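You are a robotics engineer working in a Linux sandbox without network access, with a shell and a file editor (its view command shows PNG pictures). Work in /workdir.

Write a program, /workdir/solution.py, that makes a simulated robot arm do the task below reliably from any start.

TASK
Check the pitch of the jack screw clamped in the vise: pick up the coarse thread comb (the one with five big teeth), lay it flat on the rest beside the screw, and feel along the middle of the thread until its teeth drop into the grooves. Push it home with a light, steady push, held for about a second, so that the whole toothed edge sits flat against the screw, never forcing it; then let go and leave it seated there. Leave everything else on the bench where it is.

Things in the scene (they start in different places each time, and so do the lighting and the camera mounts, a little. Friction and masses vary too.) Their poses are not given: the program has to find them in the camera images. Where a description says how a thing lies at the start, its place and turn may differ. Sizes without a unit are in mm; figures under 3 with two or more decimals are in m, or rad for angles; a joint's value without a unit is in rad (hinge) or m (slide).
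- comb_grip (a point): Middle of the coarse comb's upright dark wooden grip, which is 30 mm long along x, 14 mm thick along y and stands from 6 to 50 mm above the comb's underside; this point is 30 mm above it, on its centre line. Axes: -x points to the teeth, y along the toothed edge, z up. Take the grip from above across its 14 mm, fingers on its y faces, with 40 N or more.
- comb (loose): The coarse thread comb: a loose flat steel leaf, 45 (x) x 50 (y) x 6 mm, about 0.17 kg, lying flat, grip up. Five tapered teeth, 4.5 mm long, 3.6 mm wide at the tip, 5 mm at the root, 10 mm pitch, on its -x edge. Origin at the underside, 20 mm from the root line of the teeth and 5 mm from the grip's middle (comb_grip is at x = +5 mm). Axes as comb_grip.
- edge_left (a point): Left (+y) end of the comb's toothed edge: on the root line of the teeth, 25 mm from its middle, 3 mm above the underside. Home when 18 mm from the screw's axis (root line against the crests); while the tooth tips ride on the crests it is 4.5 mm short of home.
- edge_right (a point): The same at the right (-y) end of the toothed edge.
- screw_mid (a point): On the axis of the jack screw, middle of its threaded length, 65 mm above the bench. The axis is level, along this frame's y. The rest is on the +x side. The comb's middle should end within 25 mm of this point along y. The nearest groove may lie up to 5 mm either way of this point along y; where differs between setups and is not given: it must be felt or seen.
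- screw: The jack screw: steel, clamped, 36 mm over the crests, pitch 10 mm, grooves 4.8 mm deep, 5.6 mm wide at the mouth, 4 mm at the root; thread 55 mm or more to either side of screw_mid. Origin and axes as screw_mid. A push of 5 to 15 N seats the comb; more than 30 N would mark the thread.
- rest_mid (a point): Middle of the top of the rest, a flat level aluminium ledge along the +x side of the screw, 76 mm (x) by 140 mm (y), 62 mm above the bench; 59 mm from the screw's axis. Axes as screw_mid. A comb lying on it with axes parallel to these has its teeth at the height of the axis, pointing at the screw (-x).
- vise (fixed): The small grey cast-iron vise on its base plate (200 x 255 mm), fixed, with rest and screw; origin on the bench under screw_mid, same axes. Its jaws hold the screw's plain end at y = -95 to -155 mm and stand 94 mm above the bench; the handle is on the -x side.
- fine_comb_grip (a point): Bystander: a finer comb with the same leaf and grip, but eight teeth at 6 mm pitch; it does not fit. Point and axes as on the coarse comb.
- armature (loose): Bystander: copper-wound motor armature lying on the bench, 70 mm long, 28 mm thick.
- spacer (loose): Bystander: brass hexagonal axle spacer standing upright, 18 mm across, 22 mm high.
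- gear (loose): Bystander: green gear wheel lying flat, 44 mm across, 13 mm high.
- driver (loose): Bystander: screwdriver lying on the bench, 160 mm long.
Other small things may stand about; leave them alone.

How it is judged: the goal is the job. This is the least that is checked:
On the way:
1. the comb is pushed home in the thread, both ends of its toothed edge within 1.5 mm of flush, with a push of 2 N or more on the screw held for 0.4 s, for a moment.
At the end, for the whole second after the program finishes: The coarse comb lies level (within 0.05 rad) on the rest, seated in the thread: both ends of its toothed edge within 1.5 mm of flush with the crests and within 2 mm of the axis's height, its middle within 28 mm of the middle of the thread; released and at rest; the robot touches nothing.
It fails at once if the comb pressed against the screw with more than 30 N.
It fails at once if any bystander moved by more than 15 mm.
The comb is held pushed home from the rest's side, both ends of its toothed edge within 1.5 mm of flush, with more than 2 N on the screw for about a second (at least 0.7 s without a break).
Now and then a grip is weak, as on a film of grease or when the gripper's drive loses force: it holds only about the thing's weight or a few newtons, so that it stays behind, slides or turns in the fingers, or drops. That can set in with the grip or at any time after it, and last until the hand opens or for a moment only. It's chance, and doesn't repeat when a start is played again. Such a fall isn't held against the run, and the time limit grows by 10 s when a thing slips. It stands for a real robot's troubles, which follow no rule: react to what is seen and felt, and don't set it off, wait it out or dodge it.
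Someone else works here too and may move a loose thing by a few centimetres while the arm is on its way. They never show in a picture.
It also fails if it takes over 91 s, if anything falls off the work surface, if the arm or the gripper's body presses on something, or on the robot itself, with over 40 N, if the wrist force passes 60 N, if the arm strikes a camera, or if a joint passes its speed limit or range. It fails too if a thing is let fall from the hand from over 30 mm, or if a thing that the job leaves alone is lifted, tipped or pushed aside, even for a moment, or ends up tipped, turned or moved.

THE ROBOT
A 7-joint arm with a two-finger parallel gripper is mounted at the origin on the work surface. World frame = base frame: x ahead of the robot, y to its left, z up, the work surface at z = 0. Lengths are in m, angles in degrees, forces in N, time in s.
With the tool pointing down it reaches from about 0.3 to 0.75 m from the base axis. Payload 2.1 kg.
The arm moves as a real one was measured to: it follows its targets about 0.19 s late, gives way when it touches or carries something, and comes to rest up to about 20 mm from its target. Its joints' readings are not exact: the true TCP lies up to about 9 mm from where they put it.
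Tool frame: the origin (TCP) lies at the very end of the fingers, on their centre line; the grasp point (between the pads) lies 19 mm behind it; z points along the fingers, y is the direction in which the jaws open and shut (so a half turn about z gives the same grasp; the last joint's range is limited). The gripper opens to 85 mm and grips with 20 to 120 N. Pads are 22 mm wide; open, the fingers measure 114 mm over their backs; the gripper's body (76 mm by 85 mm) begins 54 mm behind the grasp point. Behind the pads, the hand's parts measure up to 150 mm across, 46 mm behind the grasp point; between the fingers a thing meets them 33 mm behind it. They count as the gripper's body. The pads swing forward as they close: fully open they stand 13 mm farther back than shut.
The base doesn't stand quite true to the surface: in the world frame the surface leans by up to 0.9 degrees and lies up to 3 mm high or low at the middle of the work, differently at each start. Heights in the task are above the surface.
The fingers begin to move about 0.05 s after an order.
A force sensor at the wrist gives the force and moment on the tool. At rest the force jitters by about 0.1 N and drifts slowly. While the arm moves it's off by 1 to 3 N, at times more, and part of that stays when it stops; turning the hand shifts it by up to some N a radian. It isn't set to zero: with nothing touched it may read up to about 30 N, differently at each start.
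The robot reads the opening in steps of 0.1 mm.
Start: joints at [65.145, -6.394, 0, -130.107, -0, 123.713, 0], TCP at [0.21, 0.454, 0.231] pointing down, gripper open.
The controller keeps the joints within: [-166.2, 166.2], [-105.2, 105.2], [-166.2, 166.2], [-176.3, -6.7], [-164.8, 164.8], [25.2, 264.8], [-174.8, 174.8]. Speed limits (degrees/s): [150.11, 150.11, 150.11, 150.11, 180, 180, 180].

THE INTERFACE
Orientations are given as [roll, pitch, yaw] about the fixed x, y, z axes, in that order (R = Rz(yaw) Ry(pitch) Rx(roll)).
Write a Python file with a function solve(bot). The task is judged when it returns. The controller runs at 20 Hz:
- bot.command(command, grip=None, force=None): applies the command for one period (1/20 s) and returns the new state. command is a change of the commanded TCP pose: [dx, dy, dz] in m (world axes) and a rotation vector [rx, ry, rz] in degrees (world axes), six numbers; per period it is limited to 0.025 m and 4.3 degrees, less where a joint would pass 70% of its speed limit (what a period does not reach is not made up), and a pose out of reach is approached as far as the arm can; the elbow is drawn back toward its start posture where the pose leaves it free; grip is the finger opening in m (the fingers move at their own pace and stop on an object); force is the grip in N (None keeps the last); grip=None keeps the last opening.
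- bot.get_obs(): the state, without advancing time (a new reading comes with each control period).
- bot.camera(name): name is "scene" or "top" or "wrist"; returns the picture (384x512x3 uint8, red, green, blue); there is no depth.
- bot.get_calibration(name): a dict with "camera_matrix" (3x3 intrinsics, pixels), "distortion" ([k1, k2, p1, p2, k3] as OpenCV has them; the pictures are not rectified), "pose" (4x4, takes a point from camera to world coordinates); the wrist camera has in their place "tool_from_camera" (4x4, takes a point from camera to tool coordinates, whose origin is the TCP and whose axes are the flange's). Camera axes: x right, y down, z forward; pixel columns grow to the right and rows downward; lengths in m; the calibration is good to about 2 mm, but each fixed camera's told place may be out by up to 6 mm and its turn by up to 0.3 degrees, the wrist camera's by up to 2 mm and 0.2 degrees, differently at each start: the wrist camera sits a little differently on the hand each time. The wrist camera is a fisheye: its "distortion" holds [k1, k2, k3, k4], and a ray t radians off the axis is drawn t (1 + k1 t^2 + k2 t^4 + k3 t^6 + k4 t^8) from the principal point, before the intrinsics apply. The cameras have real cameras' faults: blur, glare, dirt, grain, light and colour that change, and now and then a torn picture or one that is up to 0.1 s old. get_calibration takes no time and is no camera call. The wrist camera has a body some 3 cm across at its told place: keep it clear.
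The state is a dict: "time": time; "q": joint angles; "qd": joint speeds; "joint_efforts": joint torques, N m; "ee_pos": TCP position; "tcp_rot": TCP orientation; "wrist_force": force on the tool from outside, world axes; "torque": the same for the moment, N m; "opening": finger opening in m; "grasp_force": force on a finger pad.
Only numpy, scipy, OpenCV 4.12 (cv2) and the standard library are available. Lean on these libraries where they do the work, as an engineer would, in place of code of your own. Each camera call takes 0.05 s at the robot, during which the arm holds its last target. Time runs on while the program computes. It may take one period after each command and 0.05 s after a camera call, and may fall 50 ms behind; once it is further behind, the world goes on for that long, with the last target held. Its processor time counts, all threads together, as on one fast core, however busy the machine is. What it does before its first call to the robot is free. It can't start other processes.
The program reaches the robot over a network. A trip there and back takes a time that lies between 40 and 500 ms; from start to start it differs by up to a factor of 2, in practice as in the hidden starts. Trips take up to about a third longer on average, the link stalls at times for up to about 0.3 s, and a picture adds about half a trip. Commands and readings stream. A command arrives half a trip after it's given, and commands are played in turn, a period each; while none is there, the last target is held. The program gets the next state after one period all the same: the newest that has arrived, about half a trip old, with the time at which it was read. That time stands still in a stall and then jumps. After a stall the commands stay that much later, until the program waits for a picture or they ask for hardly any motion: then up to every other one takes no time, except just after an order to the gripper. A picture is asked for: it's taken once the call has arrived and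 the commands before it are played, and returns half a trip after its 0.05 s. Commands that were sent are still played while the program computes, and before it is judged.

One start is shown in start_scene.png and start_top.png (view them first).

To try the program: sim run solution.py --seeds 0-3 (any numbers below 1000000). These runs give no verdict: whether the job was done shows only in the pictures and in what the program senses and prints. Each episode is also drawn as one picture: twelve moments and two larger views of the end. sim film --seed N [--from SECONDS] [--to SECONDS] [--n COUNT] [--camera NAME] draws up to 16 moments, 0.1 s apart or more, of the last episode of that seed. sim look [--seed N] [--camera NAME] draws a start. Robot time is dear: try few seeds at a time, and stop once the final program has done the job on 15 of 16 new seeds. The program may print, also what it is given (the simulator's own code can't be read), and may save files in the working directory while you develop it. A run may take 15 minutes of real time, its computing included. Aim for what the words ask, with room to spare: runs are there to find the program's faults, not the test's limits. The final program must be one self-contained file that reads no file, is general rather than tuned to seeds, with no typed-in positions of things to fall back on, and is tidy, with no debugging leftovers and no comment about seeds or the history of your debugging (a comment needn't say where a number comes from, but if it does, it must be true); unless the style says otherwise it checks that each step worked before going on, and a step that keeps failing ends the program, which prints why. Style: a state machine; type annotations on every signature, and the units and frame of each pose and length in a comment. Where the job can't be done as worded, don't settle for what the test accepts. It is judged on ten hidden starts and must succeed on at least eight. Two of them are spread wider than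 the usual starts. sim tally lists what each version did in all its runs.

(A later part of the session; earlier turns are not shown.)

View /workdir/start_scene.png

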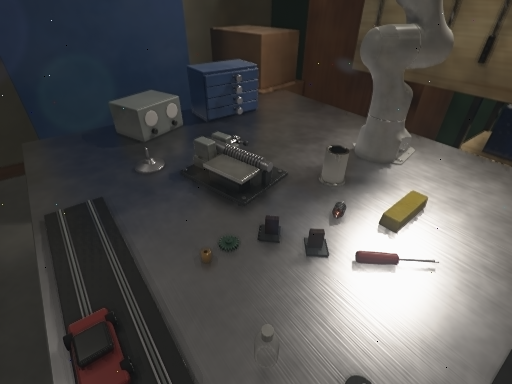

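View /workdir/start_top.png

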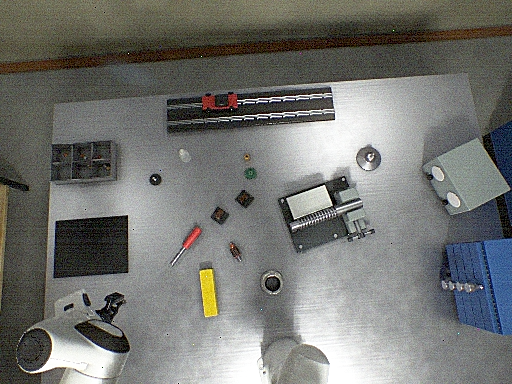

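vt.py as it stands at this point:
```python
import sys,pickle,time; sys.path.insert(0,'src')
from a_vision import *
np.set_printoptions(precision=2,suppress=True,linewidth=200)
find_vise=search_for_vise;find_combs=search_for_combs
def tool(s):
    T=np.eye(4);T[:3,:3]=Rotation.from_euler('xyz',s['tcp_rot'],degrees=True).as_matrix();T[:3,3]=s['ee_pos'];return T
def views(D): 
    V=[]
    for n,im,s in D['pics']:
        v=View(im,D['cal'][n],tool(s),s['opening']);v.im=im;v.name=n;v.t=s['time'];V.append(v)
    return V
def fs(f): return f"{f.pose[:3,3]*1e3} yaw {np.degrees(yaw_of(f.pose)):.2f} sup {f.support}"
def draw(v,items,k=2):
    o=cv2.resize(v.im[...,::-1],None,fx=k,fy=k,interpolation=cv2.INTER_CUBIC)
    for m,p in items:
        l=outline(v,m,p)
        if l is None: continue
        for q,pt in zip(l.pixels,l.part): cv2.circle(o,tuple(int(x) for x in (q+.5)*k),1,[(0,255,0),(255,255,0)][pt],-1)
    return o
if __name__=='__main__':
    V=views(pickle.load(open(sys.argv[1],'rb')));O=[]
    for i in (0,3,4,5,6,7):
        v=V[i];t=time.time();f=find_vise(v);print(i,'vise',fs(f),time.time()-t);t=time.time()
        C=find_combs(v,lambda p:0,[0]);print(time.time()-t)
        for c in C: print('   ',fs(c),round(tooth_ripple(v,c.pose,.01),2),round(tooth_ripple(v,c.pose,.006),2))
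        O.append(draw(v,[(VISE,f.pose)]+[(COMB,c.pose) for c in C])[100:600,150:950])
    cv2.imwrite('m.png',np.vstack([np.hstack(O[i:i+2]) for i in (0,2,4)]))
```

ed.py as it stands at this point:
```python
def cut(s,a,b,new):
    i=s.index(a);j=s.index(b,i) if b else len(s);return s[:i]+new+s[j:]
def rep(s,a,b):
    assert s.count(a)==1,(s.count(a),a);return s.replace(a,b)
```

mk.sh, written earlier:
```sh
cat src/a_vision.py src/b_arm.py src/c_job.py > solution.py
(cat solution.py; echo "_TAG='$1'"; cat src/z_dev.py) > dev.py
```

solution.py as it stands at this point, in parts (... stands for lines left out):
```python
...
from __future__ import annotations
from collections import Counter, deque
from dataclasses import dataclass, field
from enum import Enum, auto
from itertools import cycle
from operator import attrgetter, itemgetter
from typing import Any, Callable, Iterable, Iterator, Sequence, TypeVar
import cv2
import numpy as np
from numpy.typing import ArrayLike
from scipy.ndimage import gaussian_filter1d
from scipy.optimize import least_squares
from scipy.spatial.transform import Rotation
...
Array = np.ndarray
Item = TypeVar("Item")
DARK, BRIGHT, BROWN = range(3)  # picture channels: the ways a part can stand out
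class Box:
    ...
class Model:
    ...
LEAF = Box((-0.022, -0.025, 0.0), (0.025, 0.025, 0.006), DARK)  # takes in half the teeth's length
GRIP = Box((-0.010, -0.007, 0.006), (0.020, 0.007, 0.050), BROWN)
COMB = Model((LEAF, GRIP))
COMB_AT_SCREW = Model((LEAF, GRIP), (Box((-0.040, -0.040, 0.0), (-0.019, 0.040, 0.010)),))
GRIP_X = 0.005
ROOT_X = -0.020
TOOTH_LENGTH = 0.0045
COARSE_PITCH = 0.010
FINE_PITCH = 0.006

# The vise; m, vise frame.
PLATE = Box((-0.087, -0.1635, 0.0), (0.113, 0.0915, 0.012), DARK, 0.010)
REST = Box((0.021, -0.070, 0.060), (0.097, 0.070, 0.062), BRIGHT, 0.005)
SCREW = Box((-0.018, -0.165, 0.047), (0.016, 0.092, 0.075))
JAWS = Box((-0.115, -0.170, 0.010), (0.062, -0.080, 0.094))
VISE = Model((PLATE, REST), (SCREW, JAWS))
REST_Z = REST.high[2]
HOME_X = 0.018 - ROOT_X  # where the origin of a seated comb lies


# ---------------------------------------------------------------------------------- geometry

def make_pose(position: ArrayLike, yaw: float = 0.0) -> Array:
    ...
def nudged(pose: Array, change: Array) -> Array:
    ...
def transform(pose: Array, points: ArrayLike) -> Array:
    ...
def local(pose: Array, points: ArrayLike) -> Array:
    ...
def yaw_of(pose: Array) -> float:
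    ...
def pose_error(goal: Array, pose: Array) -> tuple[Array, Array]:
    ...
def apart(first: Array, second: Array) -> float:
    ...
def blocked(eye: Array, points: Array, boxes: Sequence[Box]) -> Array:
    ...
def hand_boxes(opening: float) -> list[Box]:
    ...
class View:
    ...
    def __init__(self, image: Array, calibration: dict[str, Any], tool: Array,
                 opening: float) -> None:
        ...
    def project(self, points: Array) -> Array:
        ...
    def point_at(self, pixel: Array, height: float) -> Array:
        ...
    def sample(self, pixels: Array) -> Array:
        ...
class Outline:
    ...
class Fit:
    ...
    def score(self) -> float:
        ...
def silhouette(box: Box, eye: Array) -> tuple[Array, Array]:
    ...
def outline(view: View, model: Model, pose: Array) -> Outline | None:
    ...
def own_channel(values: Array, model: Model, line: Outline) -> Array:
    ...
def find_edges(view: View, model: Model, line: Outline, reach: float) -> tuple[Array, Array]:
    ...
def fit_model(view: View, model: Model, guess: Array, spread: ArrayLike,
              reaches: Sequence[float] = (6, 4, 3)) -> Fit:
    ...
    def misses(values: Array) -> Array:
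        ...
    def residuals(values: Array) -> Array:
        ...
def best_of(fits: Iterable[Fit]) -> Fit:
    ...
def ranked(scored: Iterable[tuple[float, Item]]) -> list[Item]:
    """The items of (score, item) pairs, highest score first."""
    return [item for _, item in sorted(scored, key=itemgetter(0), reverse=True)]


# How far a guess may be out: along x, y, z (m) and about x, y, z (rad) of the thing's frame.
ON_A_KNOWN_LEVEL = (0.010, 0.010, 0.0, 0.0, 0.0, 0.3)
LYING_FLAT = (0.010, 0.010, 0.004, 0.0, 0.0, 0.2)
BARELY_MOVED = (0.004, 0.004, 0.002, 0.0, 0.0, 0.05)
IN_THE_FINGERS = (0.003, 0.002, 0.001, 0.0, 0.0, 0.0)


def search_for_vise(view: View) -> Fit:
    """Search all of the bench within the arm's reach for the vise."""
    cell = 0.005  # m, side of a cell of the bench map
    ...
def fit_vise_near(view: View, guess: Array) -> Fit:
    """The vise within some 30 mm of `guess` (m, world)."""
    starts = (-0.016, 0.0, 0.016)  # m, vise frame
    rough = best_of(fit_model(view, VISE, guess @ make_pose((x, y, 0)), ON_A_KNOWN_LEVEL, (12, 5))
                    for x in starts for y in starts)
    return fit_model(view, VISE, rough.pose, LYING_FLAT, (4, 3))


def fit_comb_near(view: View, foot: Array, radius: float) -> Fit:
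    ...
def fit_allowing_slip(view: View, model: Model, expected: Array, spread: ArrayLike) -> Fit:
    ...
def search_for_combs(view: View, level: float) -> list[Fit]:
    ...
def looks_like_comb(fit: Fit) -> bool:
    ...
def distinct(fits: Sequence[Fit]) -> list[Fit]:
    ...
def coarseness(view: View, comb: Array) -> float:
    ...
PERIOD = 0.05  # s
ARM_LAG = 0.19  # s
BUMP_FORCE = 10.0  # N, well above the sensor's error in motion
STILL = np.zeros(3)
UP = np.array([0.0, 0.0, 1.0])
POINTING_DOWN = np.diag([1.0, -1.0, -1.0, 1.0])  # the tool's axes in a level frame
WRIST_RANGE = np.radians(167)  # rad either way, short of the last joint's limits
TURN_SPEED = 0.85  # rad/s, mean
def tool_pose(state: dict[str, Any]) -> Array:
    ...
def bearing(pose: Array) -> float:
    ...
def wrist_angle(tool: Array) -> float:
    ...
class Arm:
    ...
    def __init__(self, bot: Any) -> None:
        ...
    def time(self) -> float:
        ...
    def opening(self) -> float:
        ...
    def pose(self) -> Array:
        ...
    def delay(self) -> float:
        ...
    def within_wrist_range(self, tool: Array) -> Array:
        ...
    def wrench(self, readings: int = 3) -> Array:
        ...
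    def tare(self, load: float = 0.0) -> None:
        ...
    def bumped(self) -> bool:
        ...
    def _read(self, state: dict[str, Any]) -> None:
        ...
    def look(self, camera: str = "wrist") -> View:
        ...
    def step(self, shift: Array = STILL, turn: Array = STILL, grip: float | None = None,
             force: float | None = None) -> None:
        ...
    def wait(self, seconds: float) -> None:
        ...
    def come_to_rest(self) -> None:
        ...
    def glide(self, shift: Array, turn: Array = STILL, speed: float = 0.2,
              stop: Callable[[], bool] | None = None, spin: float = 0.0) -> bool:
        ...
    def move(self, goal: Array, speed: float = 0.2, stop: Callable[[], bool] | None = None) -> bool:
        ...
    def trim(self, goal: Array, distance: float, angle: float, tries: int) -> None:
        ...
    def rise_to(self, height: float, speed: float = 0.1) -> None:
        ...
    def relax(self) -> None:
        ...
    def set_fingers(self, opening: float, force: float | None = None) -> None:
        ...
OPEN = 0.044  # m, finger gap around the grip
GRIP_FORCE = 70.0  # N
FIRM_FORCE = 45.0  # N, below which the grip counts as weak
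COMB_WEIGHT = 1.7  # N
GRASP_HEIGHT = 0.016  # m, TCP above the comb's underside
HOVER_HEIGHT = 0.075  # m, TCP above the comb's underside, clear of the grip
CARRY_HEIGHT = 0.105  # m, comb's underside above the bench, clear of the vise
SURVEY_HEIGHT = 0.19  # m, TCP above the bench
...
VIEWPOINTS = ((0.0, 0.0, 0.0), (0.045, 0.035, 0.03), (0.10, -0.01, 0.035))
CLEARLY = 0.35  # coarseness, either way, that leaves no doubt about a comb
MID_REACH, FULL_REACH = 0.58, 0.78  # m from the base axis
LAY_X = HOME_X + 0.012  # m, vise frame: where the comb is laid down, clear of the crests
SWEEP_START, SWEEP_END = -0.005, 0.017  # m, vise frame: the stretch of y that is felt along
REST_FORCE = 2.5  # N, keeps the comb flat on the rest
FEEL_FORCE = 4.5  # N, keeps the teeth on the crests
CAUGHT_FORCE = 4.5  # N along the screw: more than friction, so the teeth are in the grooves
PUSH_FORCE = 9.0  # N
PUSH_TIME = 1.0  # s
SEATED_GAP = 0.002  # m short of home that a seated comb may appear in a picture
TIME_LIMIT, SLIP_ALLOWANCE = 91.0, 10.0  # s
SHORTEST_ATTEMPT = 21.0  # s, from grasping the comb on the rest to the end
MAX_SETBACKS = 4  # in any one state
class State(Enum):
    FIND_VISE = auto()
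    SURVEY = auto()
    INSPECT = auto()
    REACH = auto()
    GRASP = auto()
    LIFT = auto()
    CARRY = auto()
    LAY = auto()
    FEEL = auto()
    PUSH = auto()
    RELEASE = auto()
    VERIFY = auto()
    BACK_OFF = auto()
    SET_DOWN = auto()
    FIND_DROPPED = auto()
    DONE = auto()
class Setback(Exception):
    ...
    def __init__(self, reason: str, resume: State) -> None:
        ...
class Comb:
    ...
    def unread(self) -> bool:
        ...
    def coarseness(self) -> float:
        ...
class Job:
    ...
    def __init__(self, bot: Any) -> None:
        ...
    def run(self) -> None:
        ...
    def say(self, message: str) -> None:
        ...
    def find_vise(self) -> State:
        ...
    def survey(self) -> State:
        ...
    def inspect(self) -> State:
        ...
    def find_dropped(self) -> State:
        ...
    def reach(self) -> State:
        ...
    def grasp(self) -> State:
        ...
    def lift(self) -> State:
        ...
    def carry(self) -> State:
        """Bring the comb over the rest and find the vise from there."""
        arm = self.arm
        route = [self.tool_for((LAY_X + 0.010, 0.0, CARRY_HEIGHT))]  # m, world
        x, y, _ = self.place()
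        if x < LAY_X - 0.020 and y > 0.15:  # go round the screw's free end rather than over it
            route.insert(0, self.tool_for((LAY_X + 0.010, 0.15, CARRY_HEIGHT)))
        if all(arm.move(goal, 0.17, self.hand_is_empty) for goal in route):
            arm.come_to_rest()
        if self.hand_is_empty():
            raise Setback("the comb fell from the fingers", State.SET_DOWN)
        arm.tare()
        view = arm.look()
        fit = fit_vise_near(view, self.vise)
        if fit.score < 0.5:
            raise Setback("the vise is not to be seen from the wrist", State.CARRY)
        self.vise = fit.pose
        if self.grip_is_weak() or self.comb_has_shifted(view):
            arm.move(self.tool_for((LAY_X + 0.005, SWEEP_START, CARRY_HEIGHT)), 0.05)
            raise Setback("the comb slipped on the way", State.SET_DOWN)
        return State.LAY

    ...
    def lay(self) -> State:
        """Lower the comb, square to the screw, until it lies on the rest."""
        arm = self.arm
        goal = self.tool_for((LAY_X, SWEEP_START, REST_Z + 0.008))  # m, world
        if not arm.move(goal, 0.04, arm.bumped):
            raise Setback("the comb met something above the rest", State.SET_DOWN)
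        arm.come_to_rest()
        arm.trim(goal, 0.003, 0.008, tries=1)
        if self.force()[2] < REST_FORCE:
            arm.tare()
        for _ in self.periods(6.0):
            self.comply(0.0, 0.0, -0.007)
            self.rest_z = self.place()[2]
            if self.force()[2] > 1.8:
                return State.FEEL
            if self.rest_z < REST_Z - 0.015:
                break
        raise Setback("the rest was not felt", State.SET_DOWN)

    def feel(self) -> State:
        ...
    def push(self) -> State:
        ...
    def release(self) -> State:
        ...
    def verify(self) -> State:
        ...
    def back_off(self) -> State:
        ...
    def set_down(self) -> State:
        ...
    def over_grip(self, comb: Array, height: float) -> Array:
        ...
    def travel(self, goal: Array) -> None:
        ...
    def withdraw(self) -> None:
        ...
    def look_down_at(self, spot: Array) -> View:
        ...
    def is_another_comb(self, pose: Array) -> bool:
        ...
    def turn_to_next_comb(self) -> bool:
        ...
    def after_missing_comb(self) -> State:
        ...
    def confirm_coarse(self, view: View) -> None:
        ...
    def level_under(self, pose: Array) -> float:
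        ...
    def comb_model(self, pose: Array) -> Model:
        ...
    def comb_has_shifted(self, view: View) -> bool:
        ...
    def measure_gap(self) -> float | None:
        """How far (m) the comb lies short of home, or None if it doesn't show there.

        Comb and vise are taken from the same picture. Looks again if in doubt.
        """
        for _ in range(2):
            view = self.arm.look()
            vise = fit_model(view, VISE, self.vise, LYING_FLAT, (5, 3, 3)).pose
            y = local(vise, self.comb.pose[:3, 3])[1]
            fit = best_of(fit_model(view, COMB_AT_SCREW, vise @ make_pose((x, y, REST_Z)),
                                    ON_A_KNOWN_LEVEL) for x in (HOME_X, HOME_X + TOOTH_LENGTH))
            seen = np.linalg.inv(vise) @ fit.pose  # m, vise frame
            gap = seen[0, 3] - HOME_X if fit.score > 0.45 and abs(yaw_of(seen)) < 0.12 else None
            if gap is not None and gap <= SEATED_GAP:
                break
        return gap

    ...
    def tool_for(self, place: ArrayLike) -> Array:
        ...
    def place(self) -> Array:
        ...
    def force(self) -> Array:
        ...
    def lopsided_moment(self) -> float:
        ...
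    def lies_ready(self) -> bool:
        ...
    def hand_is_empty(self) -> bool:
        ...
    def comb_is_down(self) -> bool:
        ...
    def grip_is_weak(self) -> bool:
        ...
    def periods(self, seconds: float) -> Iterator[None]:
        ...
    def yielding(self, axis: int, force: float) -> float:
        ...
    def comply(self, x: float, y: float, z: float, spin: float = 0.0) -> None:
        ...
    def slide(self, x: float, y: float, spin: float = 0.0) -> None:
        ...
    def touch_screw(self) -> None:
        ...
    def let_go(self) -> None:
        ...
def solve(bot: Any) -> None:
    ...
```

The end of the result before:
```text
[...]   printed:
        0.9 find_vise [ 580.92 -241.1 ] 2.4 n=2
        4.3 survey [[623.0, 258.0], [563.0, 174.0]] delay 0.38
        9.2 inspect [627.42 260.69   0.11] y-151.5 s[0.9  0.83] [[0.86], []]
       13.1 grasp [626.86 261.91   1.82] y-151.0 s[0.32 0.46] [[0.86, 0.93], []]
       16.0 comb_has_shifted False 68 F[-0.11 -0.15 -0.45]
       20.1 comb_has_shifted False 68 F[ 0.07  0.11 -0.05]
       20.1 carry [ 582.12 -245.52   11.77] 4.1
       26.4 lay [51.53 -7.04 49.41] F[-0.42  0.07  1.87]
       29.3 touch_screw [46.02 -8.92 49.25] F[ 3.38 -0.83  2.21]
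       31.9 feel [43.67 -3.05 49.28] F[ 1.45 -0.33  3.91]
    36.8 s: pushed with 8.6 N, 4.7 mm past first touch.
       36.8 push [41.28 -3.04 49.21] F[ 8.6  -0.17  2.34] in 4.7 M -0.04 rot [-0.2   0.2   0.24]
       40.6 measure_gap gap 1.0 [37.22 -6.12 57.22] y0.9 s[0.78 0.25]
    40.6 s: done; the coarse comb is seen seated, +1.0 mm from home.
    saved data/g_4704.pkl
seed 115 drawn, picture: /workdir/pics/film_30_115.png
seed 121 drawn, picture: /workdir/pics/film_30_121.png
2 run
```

```bash
cd /workdir; cat > v9.py <<'E'
from vt import *
O=[]
for f in ('g_8842','g_4704'):
    D=pickle.load(open(f'data/{f}.pkl','rb'));V=views(D);k=0
    for t,n,vise,held,comb,z in D['marks']:
        if n not in('carry','measure_gap') or k>1:continue
        k+=1;v=min(V,key=lambda v:abs(v.t-t));a=fit_model(v,VISE,vise,LYING_FLAT,(5,3,3));print(f,n,fs(a))
        O.append(draw(v,[(VISE,a.pose)],2)[60:600,130:900])
cv2.imwrite('m.png',np.vstack([np.hstack(O[:2]),np.hstack(O[2:4])]))
E
python3 v9.py
```

View /workdir/m.png

```text
g_8842 carry [ 427.05 -211.56    4.47] yaw 11.71 sup [0.74 0.69]
g_8842 measure_gap [ 423.62 -214.78    5.  ] yaw 11.84 sup [0.89 0.08]
g_4704 carry [ 582.08 -243.95   12.95] yaw 3.54 sup [0.68 0.71]
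g_4704 measure_gap [ 580.64 -248.68    7.  ] yaw 3.43 sup [0.9  0.14]
```

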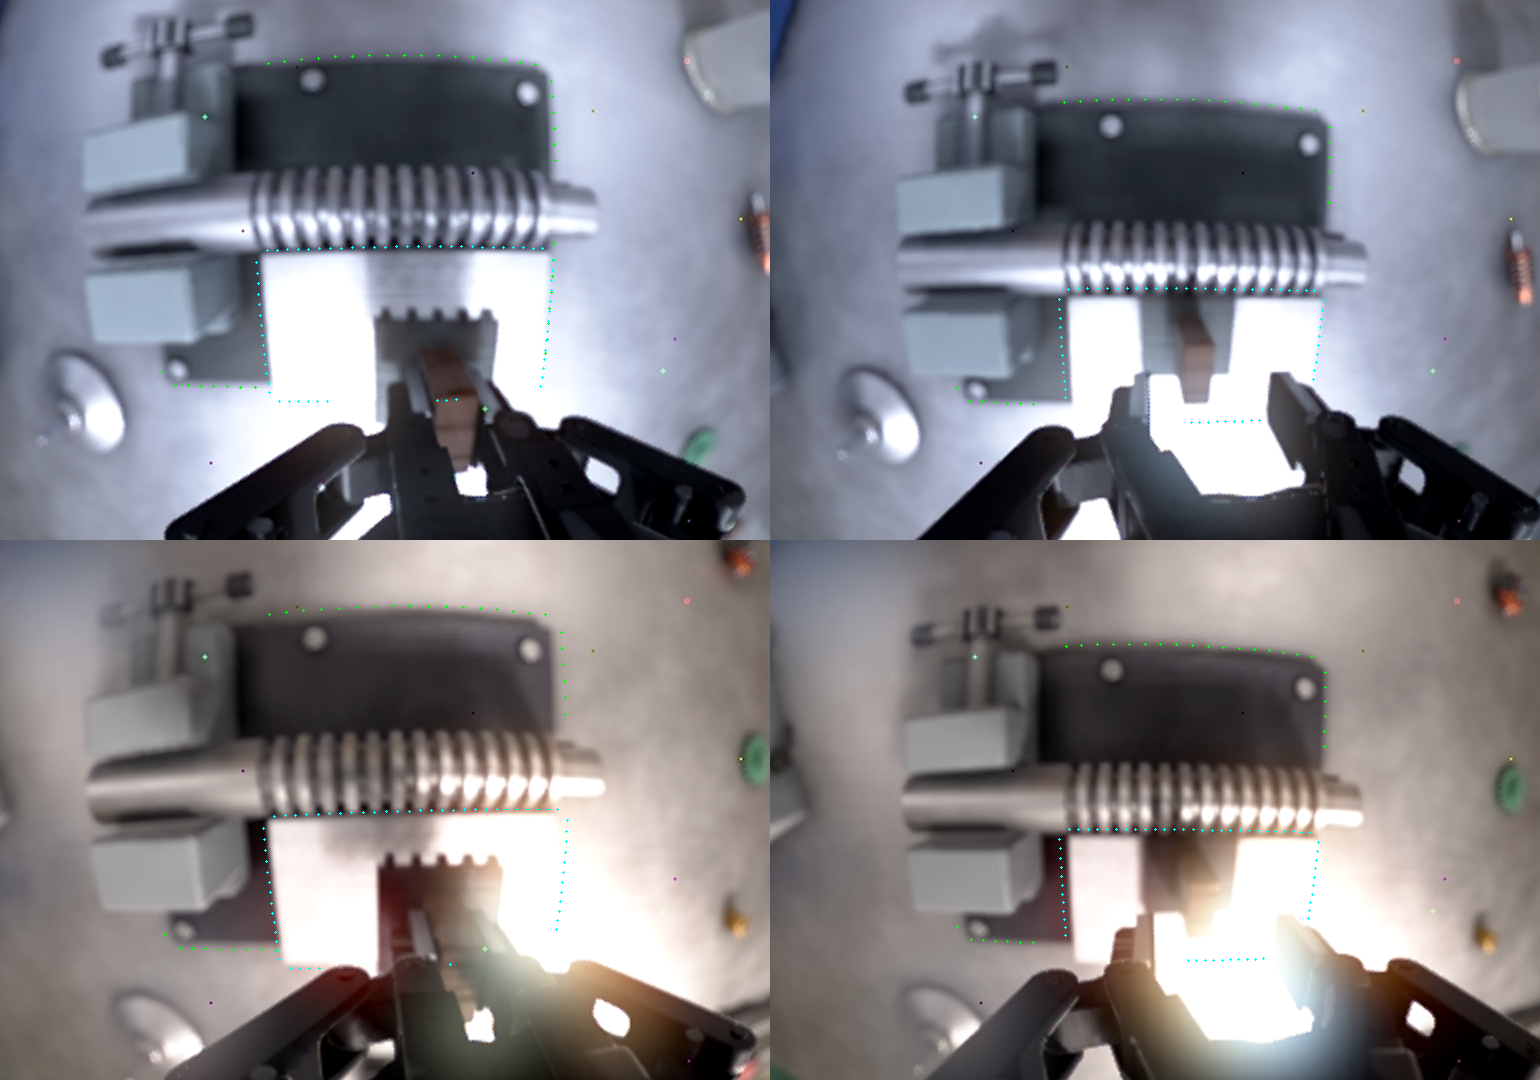

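```bash
cd /workdir; cat > v10.py <<'E'
from vt import *
import glob
RO=Model((REST,),(SCREW,JAWS));R=[]
for f in sorted(glob.glob('data/[b-z]_*.pkl')):
    D=pickle.load(open(f,'rb'));M={m[1]:m for m in D['marks']}
    if 'measure_gap' not in M: continue
    V=views(D);top=find_vise(V[0]).pose
    t,_,vise,held,comb,_=M['measure_gap'];v=min(V,key=lambda v:abs(v.t-t));vc=min(V,key=lambda v:abs(v.t-M['carry'][0]))
    st=(-.016,0,.016);a=best_of(fit_model(vc,VISE,top@make_pose((x,y,0)),ON_A_KNOWN_LEVEL,(12,5)) for x in st for y in st)
    b=fit_model(vc,RO,a.pose,(.004,.004,.0007,0,0,.004),(6,4,3))
    def gap(vs):
        y=local(vs,comb[:3,3])[1];k=best_of(fit_model(v,COMB_AT_SCREW,vs@make_pose((x,y,REST_Z)),ON_A_KNOWN_LEVEL) for x in(HOME_X,HOME_X+.0045));return (local(vs,k.pose[:3,3])[0]-HOME_X)*1e3
    y=local(b.pose,comb[:3,3])[1];R2=Model((REST,),(SCREW,JAWS,Box((.01,y-.028,.062),(.065,y+.028,.07))))
    c=fit_model(v,R2,b.pose,(.004,.004,.0007,0,0,.004),(6,4,3))
    r=[gap(fit_model(v,VISE,vise,LYING_FLAT,(5,3,3)).pose),gap(c.pose),gap(fit_model(v,RO,b.pose,(.004,.004,.0007,0,0,.004),(6,4,3)).pose),*(local(vise,comb[:3,3])[:1]*1e3),*(local(b.pose,comb[:3,3])[:1]*1e3),b.pose[2,3]*1e3]+[np.degrees(yaw_of(p)-yaw_of(top)) for p in(vise,b.pose,c.pose)]+[a.score,b.score,c.score]
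    R.append(r);print(f[5:-4],np.array(r))
print(np.mean(R,0));print(np.std(R,0))
E
OPENBLAS_NUM_THREADS=1 python3 v10.py
```

```text
b_5937 [ 0.62  0.58  0.38 35.13 34.24 -0.47  0.68  0.82  1.32  0.82  0.96  0.78]
b_8742 [-0.69 -0.74 -0.81 35.31 34.3   0.42  1.13  0.99  1.26  0.72  0.94  0.9 ]
b_9161 [ 0.07  0.04  0.15 35.41 35.62 -0.03  0.38  0.39  0.38  0.82  0.73  0.96]
c_0164 [-0.77 -1.1  -1.13 35.48 35.31 -0.07  1.2   1.46  2.42  0.8   0.96  0.94]
c_0902 [ 0.15  0.1   0.08 35.47 34.5   0.13  0.14  0.13  0.12  0.8   0.82  0.87]
c_1213 [ 0.12  0.32  0.25 35.46 36.76 -0.28  1.3   1.4   1.45  0.78  0.88  0.98]
c_3517 [ 0.94  0.5   0.49 39.55 38.59 -0.11  0.59  0.62  0.81  0.77  0.61  0.68]
c_9160 [-0.62 -0.68 -0.74 37.29 36.76 -0.06  0.42  0.05 -0.07  0.87  0.9   0.93]
c_9360 [ 1.   -0.49 -0.64 37.28 36.01 -0.03  1.1   0.96  1.01  0.78  0.75  0.56]
d_0810 [-0.86 -0.35 -0.55 34.98 35.75 -0.24  0.49  0.   -0.03  0.86  0.94  0.94]
d_3754 [ 0.57 -0.44 -0.69 38.79 35.72  0.37  0.28  0.31  0.35  0.59  0.78  0.75]
d_4617 [-0.27 -0.69 -0.98 37.58 34.87  0.59  0.69  0.5   0.57  0.74  0.91  0.76]
d_5100 [ 0.35  0.29  0.22 35.48 36.81 -0.19  0.74  0.74  0.64  0.68  0.73  0.54]
d_5802 [ 0.85  0.54  0.58 38.09 36.81  0.07  0.76  0.77  0.88  0.69  0.73  0.85]
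d_8696 [-0.34 -0.23 -0.28 35.26 36.43  4.49  0.68  0.95  1.03  0.77  0.96  0.93]
e_2675 [ 0.39  0.52  0.47 35.45 34.57  0.06  0.94  0.74  0.47  0.87  0.95  0.95]
e_8742 [-1.3  -1.37 -1.5  35.02 34.64  0.53  1.66  1.71  1.79  0.75  0.95  0.94]
e_9161 [-0.3  -0.25 -0.18 38.42 38.64 -0.2   0.4   0.39  0.37  0.86  0.81  0.96]
f_2619 [-0.75 -0.4  -0.6  35.75 36.47  0.09  0.17  0.02 -0.46  0.77  0.88  0.94]
f_7033 [-0.47 -0.45 -0.49 36.55 36.72 -0.01  0.73  0.72  0.73  0.86  0.8   0.97]
g_4704 [ 0.96 -2.3  -2.52 41.28 36.67  0.09  1.71  1.28  1.25  0.68  0.73  0.58]
g_8842 [ 1.98 -0.52 -0.7  36.31 34.14 -0.14  0.89  0.77  0.89  0.65  0.7   0.65]
[ 0.07 -0.32 -0.42 36.61 35.92  0.23  0.78  0.71  0.78  0.77  0.84  0.83]
[0.78 0.68 0.73 1.68 1.26 0.97 0.42 0.46 0.64 0.08 0.1  0.14]
```

```bash
cd /workdir; python3 - <<'E'
from ed import *
s=open('src/a_vision.py').read()
s=rep(s,"REST_Z = REST.high[2]","REST_ALONE = Model((REST,), (SCREW, JAWS))\nREST_Z = REST.high[2]")
s=rep(s,"    return fit_model(view, VISE, rough.pose, LYING_FLAT, (4, 3))\n",'''    fine = fit_rest(view, rough.pose)
    return Fit(fine.pose, np.append(rough.support[0], fine.support))


def fit_rest(view: View, vise: Array) -> Fit:
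    """Refine a vise pose (m, world) on the rest alone, as shadows displace the plate's edges."""
    return fit_model(view, REST_ALONE, vise, NEARLY_KNOWN)
''')
s=rep(s,"BARELY_MOVED =","NEARLY_KNOWN = (0.004, 0.004, 0.0007, 0.0, 0.0, 0.002)\nBARELY_MOVED =")
open('src/a_vision.py','w').write(s)
s=open('src/c_job.py').read()
s=rep(s,"fit_model(view, VISE, self.vise, LYING_FLAT, (5, 3, 3)).pose","fit_rest(view, self.vise).pose  # m, world")
s=rep(s,"REST_Z + 0.008","REST_Z + 0.009")
s=rep(s,"        if fit.score < 0.5:\n            raise Setback(\"the vise is not to be seen from","        if fit.score < 0.45:\n            raise Setback(\"the vise is not to be seen from")
open('src/c_job.py','w').write(s)
E
sh mk.sh h; awk 'length>100{print FNR": "length}' solution.py; cat dev.py - > inject.py <<'E'
_sv=Job.survey;_fl=Job.feel;_n=[0]
def _s2(j):
    r=_sv(j);j.comb=j.combs[1];print('  SWAPPED');return r
def _f2(j):
    _n[0]+=1
    if _n[0]>1: return _fl(j)
    j.touch_screw();print('  NO SWEEP');return State.PUSH
Job.survey=_s2;Job.feel=_f2
E
sim run inject.py --seeds 6,16
```

```text
seed 6: ran (63.64 s, 2.04 s of it while the program computed)
  peaks (forces smoothed over 0.04 s; joint_speed as a share of its limit): {'wrist_N': 8.38, 'joint_speed': 0.38}
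  printed:
        0.9 find_vise [ 503.1 -250.3] -3.7 n=2
        4.3 survey [[507.0, 101.0], [500.0, 210.0]] delay 0.42
      SWAPPED
        6.7 inspect [500.91 212.38  -3.68] y-49.8 s[0.85 0.58] [[], [-0.29]]
        8.9 inspect [500.06 210.07  -2.51] y-50.2 s[0.74 0.56] [[], [-0.29, 0.03]]
       11.1 inspect [507.24 100.62   0.  ] y110.1 s[0.85 0.7 ] [[], [-0.29, 0.03, 0.07]]
       15.9 inspect [505.6  103.07   5.24] y110.4 s[0.82 0.72] [[0.5], [-0.29, 0.03, 0.07]]
       19.8 grasp [505.04 104.2    5.03] y111.7 s[0.52 0.58] [[0.5, 0.46], [-0.29, 0.03, 0.07]]
       22.7 comb_has_shifted False 68 F[-0.1   0.06 -0.34]
       27.6 comb_has_shifted False 68 F[ 0.03 -0.01  0.02]
       27.6 carry [ 503.19 -257.01    0.1 ] -3.8
       31.9 lay [51.36 -5.52 66.31] F[-0.44  0.01  1.84]
       35.5 touch_screw [39.16 -6.42 66.35] F[ 3.44 -0.48  1.67]
      NO SWEEP
    39.5 s: pushed with 7.5 N, 0.4 mm past first touch.
       39.5 push [38.78 -6.54 66.33] F[7.54 0.12 2.04] in 0.4 M 0.00 rot [ 0.26  0.71 -0.04]
       43.1 measure_gap gap 4.8 [42.54 -6.81 62.01] y-0.5 s[0.92 0.66]
    43.1 s: VERIFY: the comb did not stay seated.
       44.2 inspect [ 544.75 -266.96   63.56] y-4.3 s[0.93 0.6 ] [[0.5, 0.46], [-0.29, 0.03, 0.07]]
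       48.2 grasp [ 544.39 -265.51   63.45] y-5.4 s[0.66 0.54] [[0.5, 0.46], [-0.29, 0.03, 0.07]]
       51.2 touch_screw [39.36 -8.1  63.35] F[3.35 0.25 2.22]
       55.1 feel [36.66  0.15 63.33] F[ 1.94 -0.73  4.18]
    58.8 s: pushed with 8.2 N, 4.6 mm past first touch.
       58.8 push [34.75  0.27 63.25] F[ 8.24 -0.37  2.34] in 4.6 M 0.00 rot [-0.06  0.26  0.15]
       62.2 measure_gap gap 0.2 [38.18 -0.75 62.08] y0.5 s[0.92 0.66]
    62.2 s: done; the coarse comb is seen seated, +0.2 mm from home.
    saved data/h_0902.pkl
seed 16: ran (68.5 s, 2.14 s of it while the program computed)
  peaks (forces smoothed over 0.04 s; joint_speed as a share of its limit): {'wrist_N': 9.64, 'joint_speed': 0.3}; upsets: ['comb was moved 20 mm at 2.5 s']
  printed:
        1.0 find_vise [ 553.69 -245.13] -5.6 n=2
        4.2 survey [[552.0, 216.0], [434.0, 190.0]] delay 0.50
      SWAPPED
        7.1 inspect [433.47 193.35  -7.06] y-29.4 s[0.92 0.79] [[], [0.18]]
        9.8 inspect [431.75 191.06  -7.63] y-29.9 s[0.92 0.91] [[], [0.18, 0.1]]
       12.3 inspect [552.1  215.73   0.  ] y19.0 s[0.98 0.83] [[], [0.18, 0.1, -0.08]]
       16.1 inspect [552.22 218.37  -6.74] y18.1 s[0.94 0.73] [[0.85], [0.18, 0.1, -0.08]]
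       20.8 grasp [551.62 219.95  -4.75] y18.8 s[0.16 0.31] [[0.85, 0.83], [0.18, 0.1, -0.08]]
       23.9 comb_has_shifted False 71 F[ 0.1  -0.26 -0.37]
       28.7 comb_has_shifted False 71 F[-0.08 -0.05  0.06]
       28.7 carry [ 559.17 -249.46    0.33] -5.1
       33.3 lay [49.82 -4.75 66.08] F[-0.42  0.06  1.86]
       37.9 touch_screw [39.03 -6.48 65.98] F[ 3.38 -0.59  1.92]
      NO SWEEP
    43.2 s: pushed with 8.9 N, 0.5 mm past first touch.
       43.2 push [38.56 -6.47 65.9 ] F[ 8.86 -0.37  2.66] in 0.5 M 0.00 rot [ 0.21  0.77 -0.04]
       47.7 measure_gap gap 4.4 [42.02 -6.45 62.15] y-0.5 s[0.98 0.67]
    47.7 s: VERIFY: the comb did not stay seated.
       49.1 inspect [ 600.94 -259.72   60.21] y-5.4 s[0.98 0.68] [[0.85, 0.83], [0.18, 0.1, -0.08]]
       53.7 grasp [ 601.74 -259.2    65.46] y-8.7 s[0.38 0.31] [[0.85, 0.83], [0.18, 0.1, -0.08]]
       56.8 touch_screw [40.72 -7.37 65.2 ] F[3.31 0.66 2.54]
       60.7 feel [38.52 -1.28 65.04] F[ 1.33 -0.4   4.15]
    63.1 s: pushed with 8.0 N, 4.6 mm past first touch.
       63.1 push [36.11 -0.94 65.04] F[ 8.03 -1.53  1.3 ] in 4.6 M -0.02 rot [-0.06  0.14 -0.49]
       67.0 measure_gap gap -1.0 [36.73 -2.94 62.43] y-0.8 s[0.98 0.64]
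    67.0 s: done; the coarse comb is seen seated, -1.0 mm from home.
    saved data/h_4617.pkl
seed 6 drawn, picture: /workdir/pics/film_32_6.png
seed 16 drawn, picture: /workdir/pics/film_32_16.png
2 run
```

```bash
cd /workdir; sim run solution.py --seeds 200-207
```

```text
seed 200: ran (40.53 s, 1.23 s of it while the program computed)
  peaks (forces smoothed over 0.04 s; joint_speed as a share of its limit): {'wrist_N': 9.13, 'joint_speed': 0.43}
  printed:
    35.5 s: pushed with 8.6 N, 4.7 mm past first touch.
    39.1 s: done; the coarse comb is seen seated, -0.4 mm from home.
seed 201: ran (37.83 s, 1.32 s of it while the program computed)
  peaks (forces smoothed over 0.04 s; joint_speed as a share of its limit): {'wrist_N': 8.2, 'joint_speed': 0.36}
  printed:
    20.8 s: LAY: the grip gave way.
    33.0 s: pushed with 8.1 N, 4.7 mm past first touch.
    36.5 s: done; the coarse comb is seen seated, +0.2 mm from home.
seed 202: ran (41.52 s, 1.37 s of it while the program computed)
  peaks (forces smoothed over 0.04 s; joint_speed as a share of its limit): {'wrist_N': 8.43, 'joint_speed': 0.38}
  printed:
    36.3 s: pushed with 8.4 N, 4.6 mm past first touch.
    40.1 s: done; the coarse comb is seen seated, -0.2 mm from home.
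seed 203: ran (36.84 s, 1.27 s of it while the program computed)
  peaks (forces smoothed over 0.04 s; joint_speed as a share of its limit): {'wrist_N': 8.34, 'joint_speed': 0.36}; upsets: ['comb was moved 23 mm at 4.7 s']
  printed:
    32.0 s: pushed with 7.8 N, 4.7 mm past first touch.
    35.5 s: done; the coarse comb is seen seated, -0.8 mm from home.
seed 204: ran (38.32 s, 1.3 s of it while the program computed)
  peaks (forces smoothed over 0.04 s; joint_speed as a share of its limit): {'wrist_N': 7.51, 'joint_speed': 0.36}
  printed:
    33.3 s: pushed with 7.7 N, 4.6 mm past first touch.
    36.9 s: done; the coarse comb is seen seated, -1.0 mm from home.
seed 205: ran (38.38 s, 1.32 s of it while the program computed)
  peaks (forces smoothed over 0.04 s; joint_speed as a share of its limit): {'wrist_N': 8.65, 'joint_speed': 0.35}; upsets: ['comb was moved 21 mm at 2.5 s']
  printed:
    33.4 s: pushed with 8.7 N, 0.4 mm past first touch.
    37.0 s: done; the coarse comb is seen seated, -1.3 mm from home.
seed 206: ran (42.27 s, 1.23 s of it while the program computed)
  peaks (forces smoothed over 0.04 s; joint_speed as a share of its limit): {'wrist_N': 8.4, 'joint_speed': 0.38}; upsets: ['comb was moved 22 mm at 6.6 s']
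  printed:
    37.2 s: pushed with 8.6 N, 4.5 mm past first touch.
    40.9 s: done; the coarse comb is seen seated, -0.8 mm from home.
seed 207: ran (44.38 s, 1.78 s of it while the program computed)
  peaks (forces smoothed over 0.04 s; joint_speed as a share of its limit): {'wrist_N': 8.04, 'joint_speed': 0.29}; upsets: ['comb was moved 16 mm at 2.4 s']
  printed:
    39.3 s: pushed with 7.8 N, 4.7 mm past first touch.
    43.0 s: done; the coarse comb is seen seated, -1.0 mm from home.
seed 200 drawn, picture: /workdir/pics/film_40_200.png
seed 201 drawn, picture: /workdir/pics/film_40_201.png
seed 202 drawn, picture: /workdir/pics/film_40_202.png
seed 203 drawn, picture: /workdir/pics/film_40_203.png
seed 204 drawn, picture: /workdir/pics/film_40_204.png
seed 205 drawn, picture: /workdir/pics/film_40_205.png
seed 206 drawn, picture: /workdir/pics/film_40_206.png
seed 207 drawn, picture: /workdir/pics/film_40_207.png
8 run
```

```bash
cd /workdir; sim run solution.py --seeds 208-215; python3 -c "
import cv2,glob,numpy as np
O=[]
for s in range(200,216):
    m=cv2.imread(glob.glob(f'pics/film_*_{s}.png')[0]);o=cv2.resize(m[845:965,260:390],None,fx=3,fy=3,interpolation=cv2.INTER_CUBIC);cv2.putText(o,str(s),(4,18),0,.6,(0,255,255),2);O.append(o)
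cv2.imwrite('m.png',np.vstack([np.hstack(O[i:i+4]) for i in range(0,16,4)]))"; sim tally
```

View /workdir/m.png

```text
seed 208: ran (35.12 s, 1.21 s of it while the program computed)
  peaks (forces smoothed over 0.04 s; joint_speed as a share of its limit): {'wrist_N': 7.75, 'joint_speed': 0.25}
  printed:
    30.0 s: pushed with 7.7 N, 4.6 mm past first touch.
    33.7 s: done; the coarse comb is seen seated, -0.7 mm from home.
seed 209: ran (36.64 s, 1.18 s of it while the program computed)
  peaks (forces smoothed over 0.04 s; joint_speed as a share of its limit): {'wrist_N': 7.88, 'joint_speed': 0.34}
  printed:
    31.3 s: pushed with 7.8 N, 4.7 mm past first touch.
    35.2 s: done; the coarse comb is seen seated, -0.8 mm from home.
seed 210: ran (39.8 s, 1.25 s of it while the program computed)
  peaks (forces smoothed over 0.04 s; joint_speed as a share of its limit): {'wrist_N': 7.81, 'joint_speed': 0.41}; upsets: ['comb was moved 23 mm at 3.0 s']
  printed:
    34.5 s: pushed with 7.5 N, 4.5 mm past first touch.
    38.4 s: done; the coarse comb is seen seated, +0.3 mm from home.
seed 211: ran (38.63 s, 1.06 s of it while the program computed)
  peaks (forces smoothed over 0.04 s; joint_speed as a share of its limit): {'wrist_N': 7.76, 'joint_speed': 0.36}; upsets: ['comb was moved 22 mm at 5.7 s']
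  printed:
    33.6 s: pushed with 7.7 N, 4.6 mm past first touch.
    37.2 s: done; the coarse comb is seen seated, -0.3 mm from home.
seed 212: ran (41.7 s, 1.62 s of it while the program computed)
  peaks (forces smoothed over 0.04 s; joint_speed as a share of its limit): {'wrist_N': 8.2, 'joint_speed': 0.34}
  printed:
    36.9 s: pushed with 7.9 N, 4.6 mm past first touch.
    40.3 s: done; the coarse comb is seen seated, -0.2 mm from home.
seed 213: ran (37.79 s, 1.34 s of it while the program computed)
  peaks (forces smoothed over 0.04 s; joint_speed as a share of its limit): {'wrist_N': 8.18, 'joint_speed': 0.34}
  printed:
    32.6 s: pushed with 7.8 N, 4.5 mm past first touch.
    36.4 s: done; the coarse comb is seen seated, -1.5 mm from home.
seed 214: ran (38.26 s, 1.43 s of it while the program computed)
  peaks (forces smoothed over 0.04 s; joint_speed as a share of its limit): {'wrist_N': 8.13, 'joint_speed': 0.37}; upsets: ['comb was moved 24 mm at 2.4 s']
  printed:
    33.1 s: pushed with 7.7 N, 4.7 mm past first touch.
    36.9 s: done; the coarse comb is seen seated, -1.0 mm from home.
seed 215: ran (43.1 s, 1.41 s of it while the program computed)
  peaks (forces smoothed over 0.04 s; joint_speed as a share of its limit): {'wrist_N': 8.33, 'joint_speed': 0.37}; upsets: ['comb was moved 25 mm at 2.3 s']
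  printed:
    38.0 s: pushed with 8.2 N, 4.6 mm past first touch.
    41.7 s: done; the coarse comb is seen seated, -0.9 mm from home.
seed 208 drawn, picture: /workdir/pics/film_48_208.png
seed 209 drawn, picture: /workdir/pics/film_48_209.png
seed 210 drawn, picture: /workdir/pics/film_48_210.png
seed 211 drawn, picture: /workdir/pics/film_48_211.png
seed 212 drawn, picture: /workdir/pics/film_48_212.png
seed 213 drawn, picture: /workdir/pics/film_48_213.png
seed 214 drawn, picture: /workdir/pics/film_48_214.png
seed 215 drawn, picture: /workdir/pics/film_48_215.png
8 run
version 1, probe1.py: 1 runs, on seeds 0; peak wrist force 1 N, highest fall 0 mm, largest shift of a thing to be left alone 0 mm
version 2, probe2.py: 4 runs, on seeds 1-4; peak wrist force 2 N, highest fall 0 mm, largest shift of a thing to be left alone 0 mm
version 3, dev.py: 2 runs, on seeds 3-4; peak wrist force 8 N, highest fall 0 mm, largest shift of a thing to be left alone 0 mm
version 4, dev.py: 3 runs, on seeds 0-2; peak wrist force 10 N, highest fall 0 mm, largest shift of a thing to be left alone 0 mm
version 5, dev.py: 6 runs, on seeds 5-10; peak wrist force 10 N, highest fall 0 mm, largest shift of a thing to be left alone 0 mm
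version 6, dev.py: 6 runs, on seeds 11-16; peak wrist force 10 N, highest fall 0 mm, largest shift of a thing to be left alone 0 mm
version 7, inject.py: 3 runs, on seeds 0,2,4; peak wrist force 9 N, highest fall 77 mm, largest shift of a thing to be left alone 0 mm
version 8, inject.py: 3 runs, on seeds 106,115,129; peak wrist force 8 N, highest fall 0 mm, largest shift of a thing to be left alone 0 mm
version 9, inject.py: 2 runs, on seeds 115,121; peak wrist force 9 N, highest fall 0 mm, largest shift of a thing to be left alone 0 mm
version 10, inject.py: 2 runs, on seeds 6,16; peak wrist force 10 N, highest fall 0 mm, largest shift of a thing to be left alone 0 mm
version 11, solution.py as it stands: 16 runs, on seeds 200-215; peak wrist force 9 N, highest fall 0 mm, largest shift of a thing to be left alone 0 mm
```

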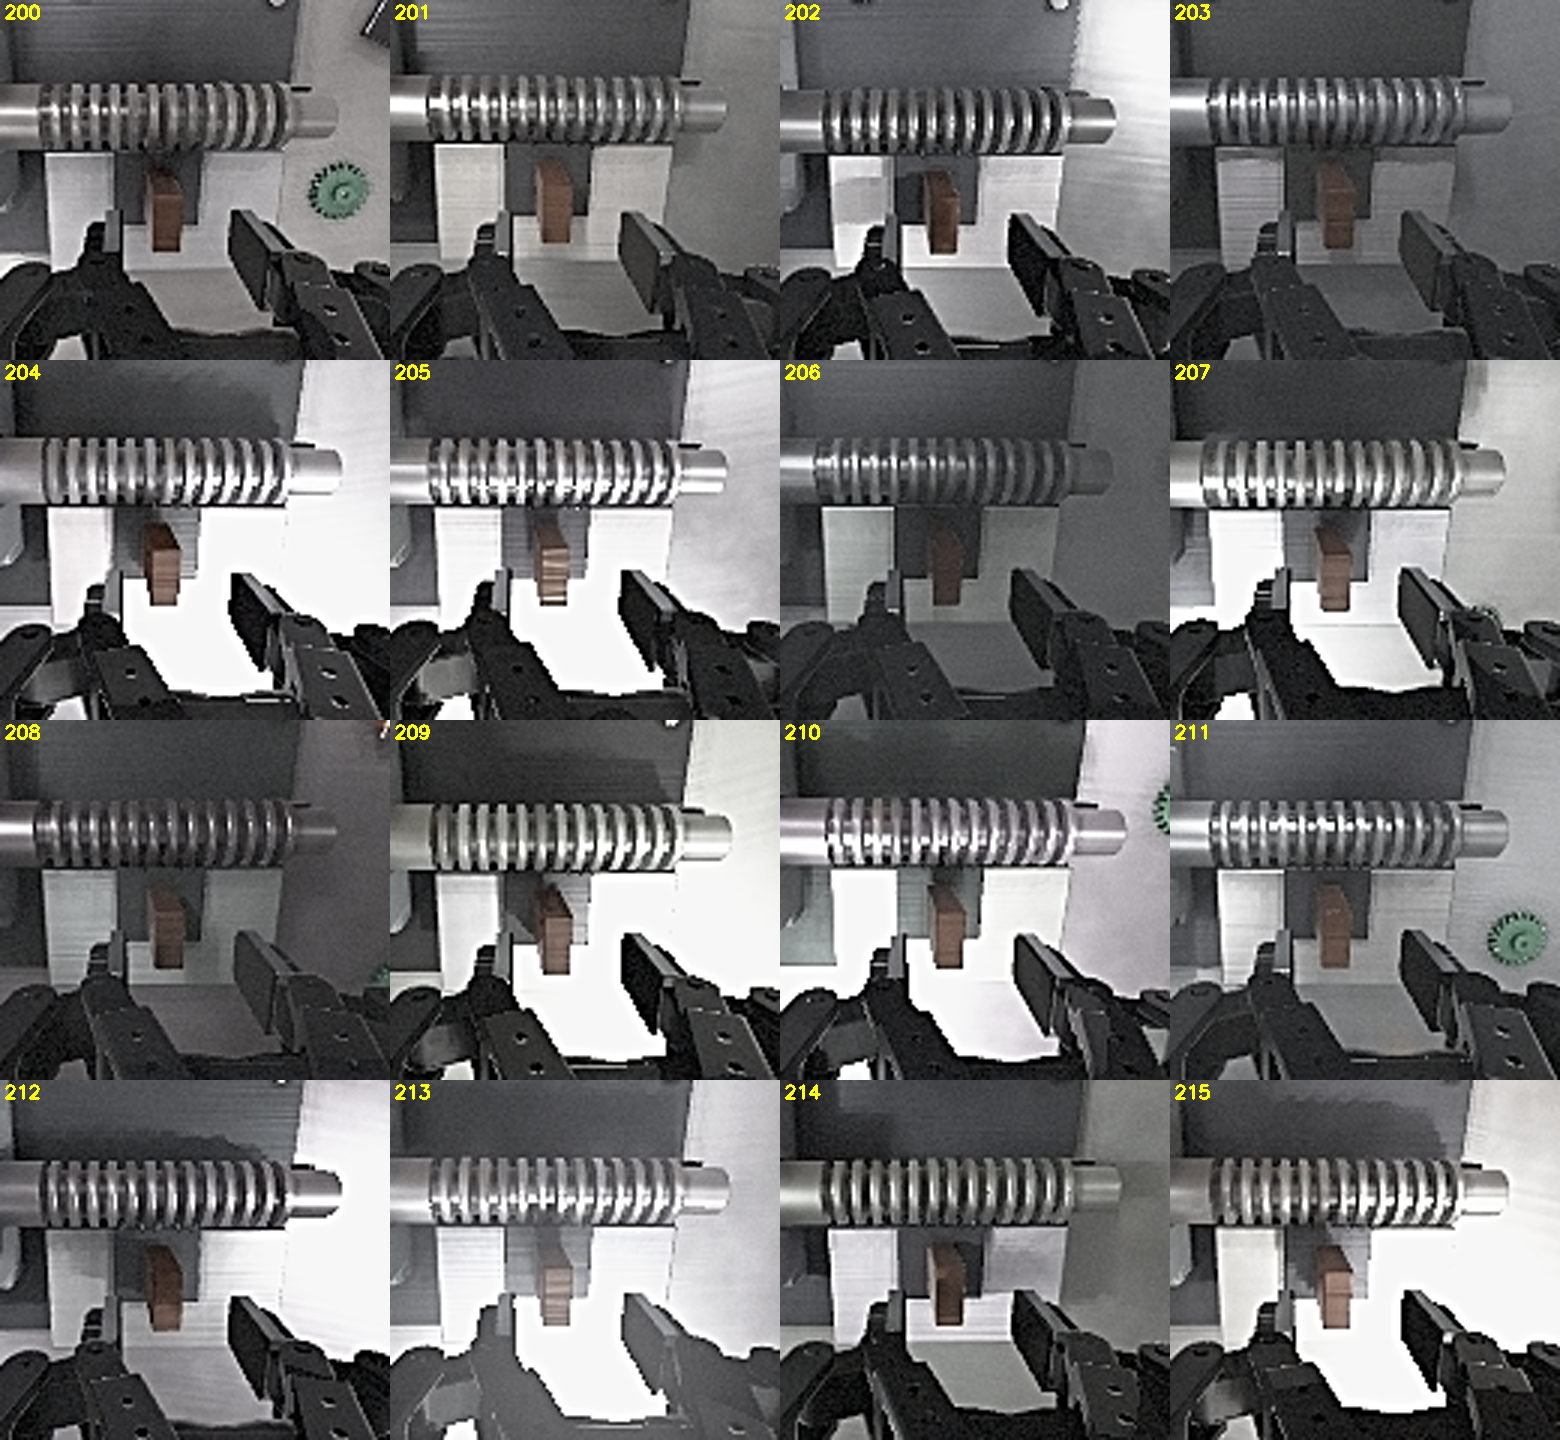

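```bash
cd /workdir; python3 - <<'E'
import ast,re
src=open('solution.py').read();t=ast.parse(src)
F=[n for n in ast.walk(t) if isinstance(n,ast.FunctionDef)]
print('unannotated',[f.name for f in F if f.returns is None or any(a.annotation is None and a.arg!='self' for a in f.args.args)])
print('unused',[w for w in set(re.findall(r'^([A-Z_]+) =',src,re.M))|{f.name for f in F} if len(re.findall(r'\b'+w+r'\b',src,re.I))<2])
print('leftovers',re.findall(r'(?i)seed|pickle|debug|\bopen\(',src))
E
```

```text
unannotated []
unused ['solve']
leftovers []
```

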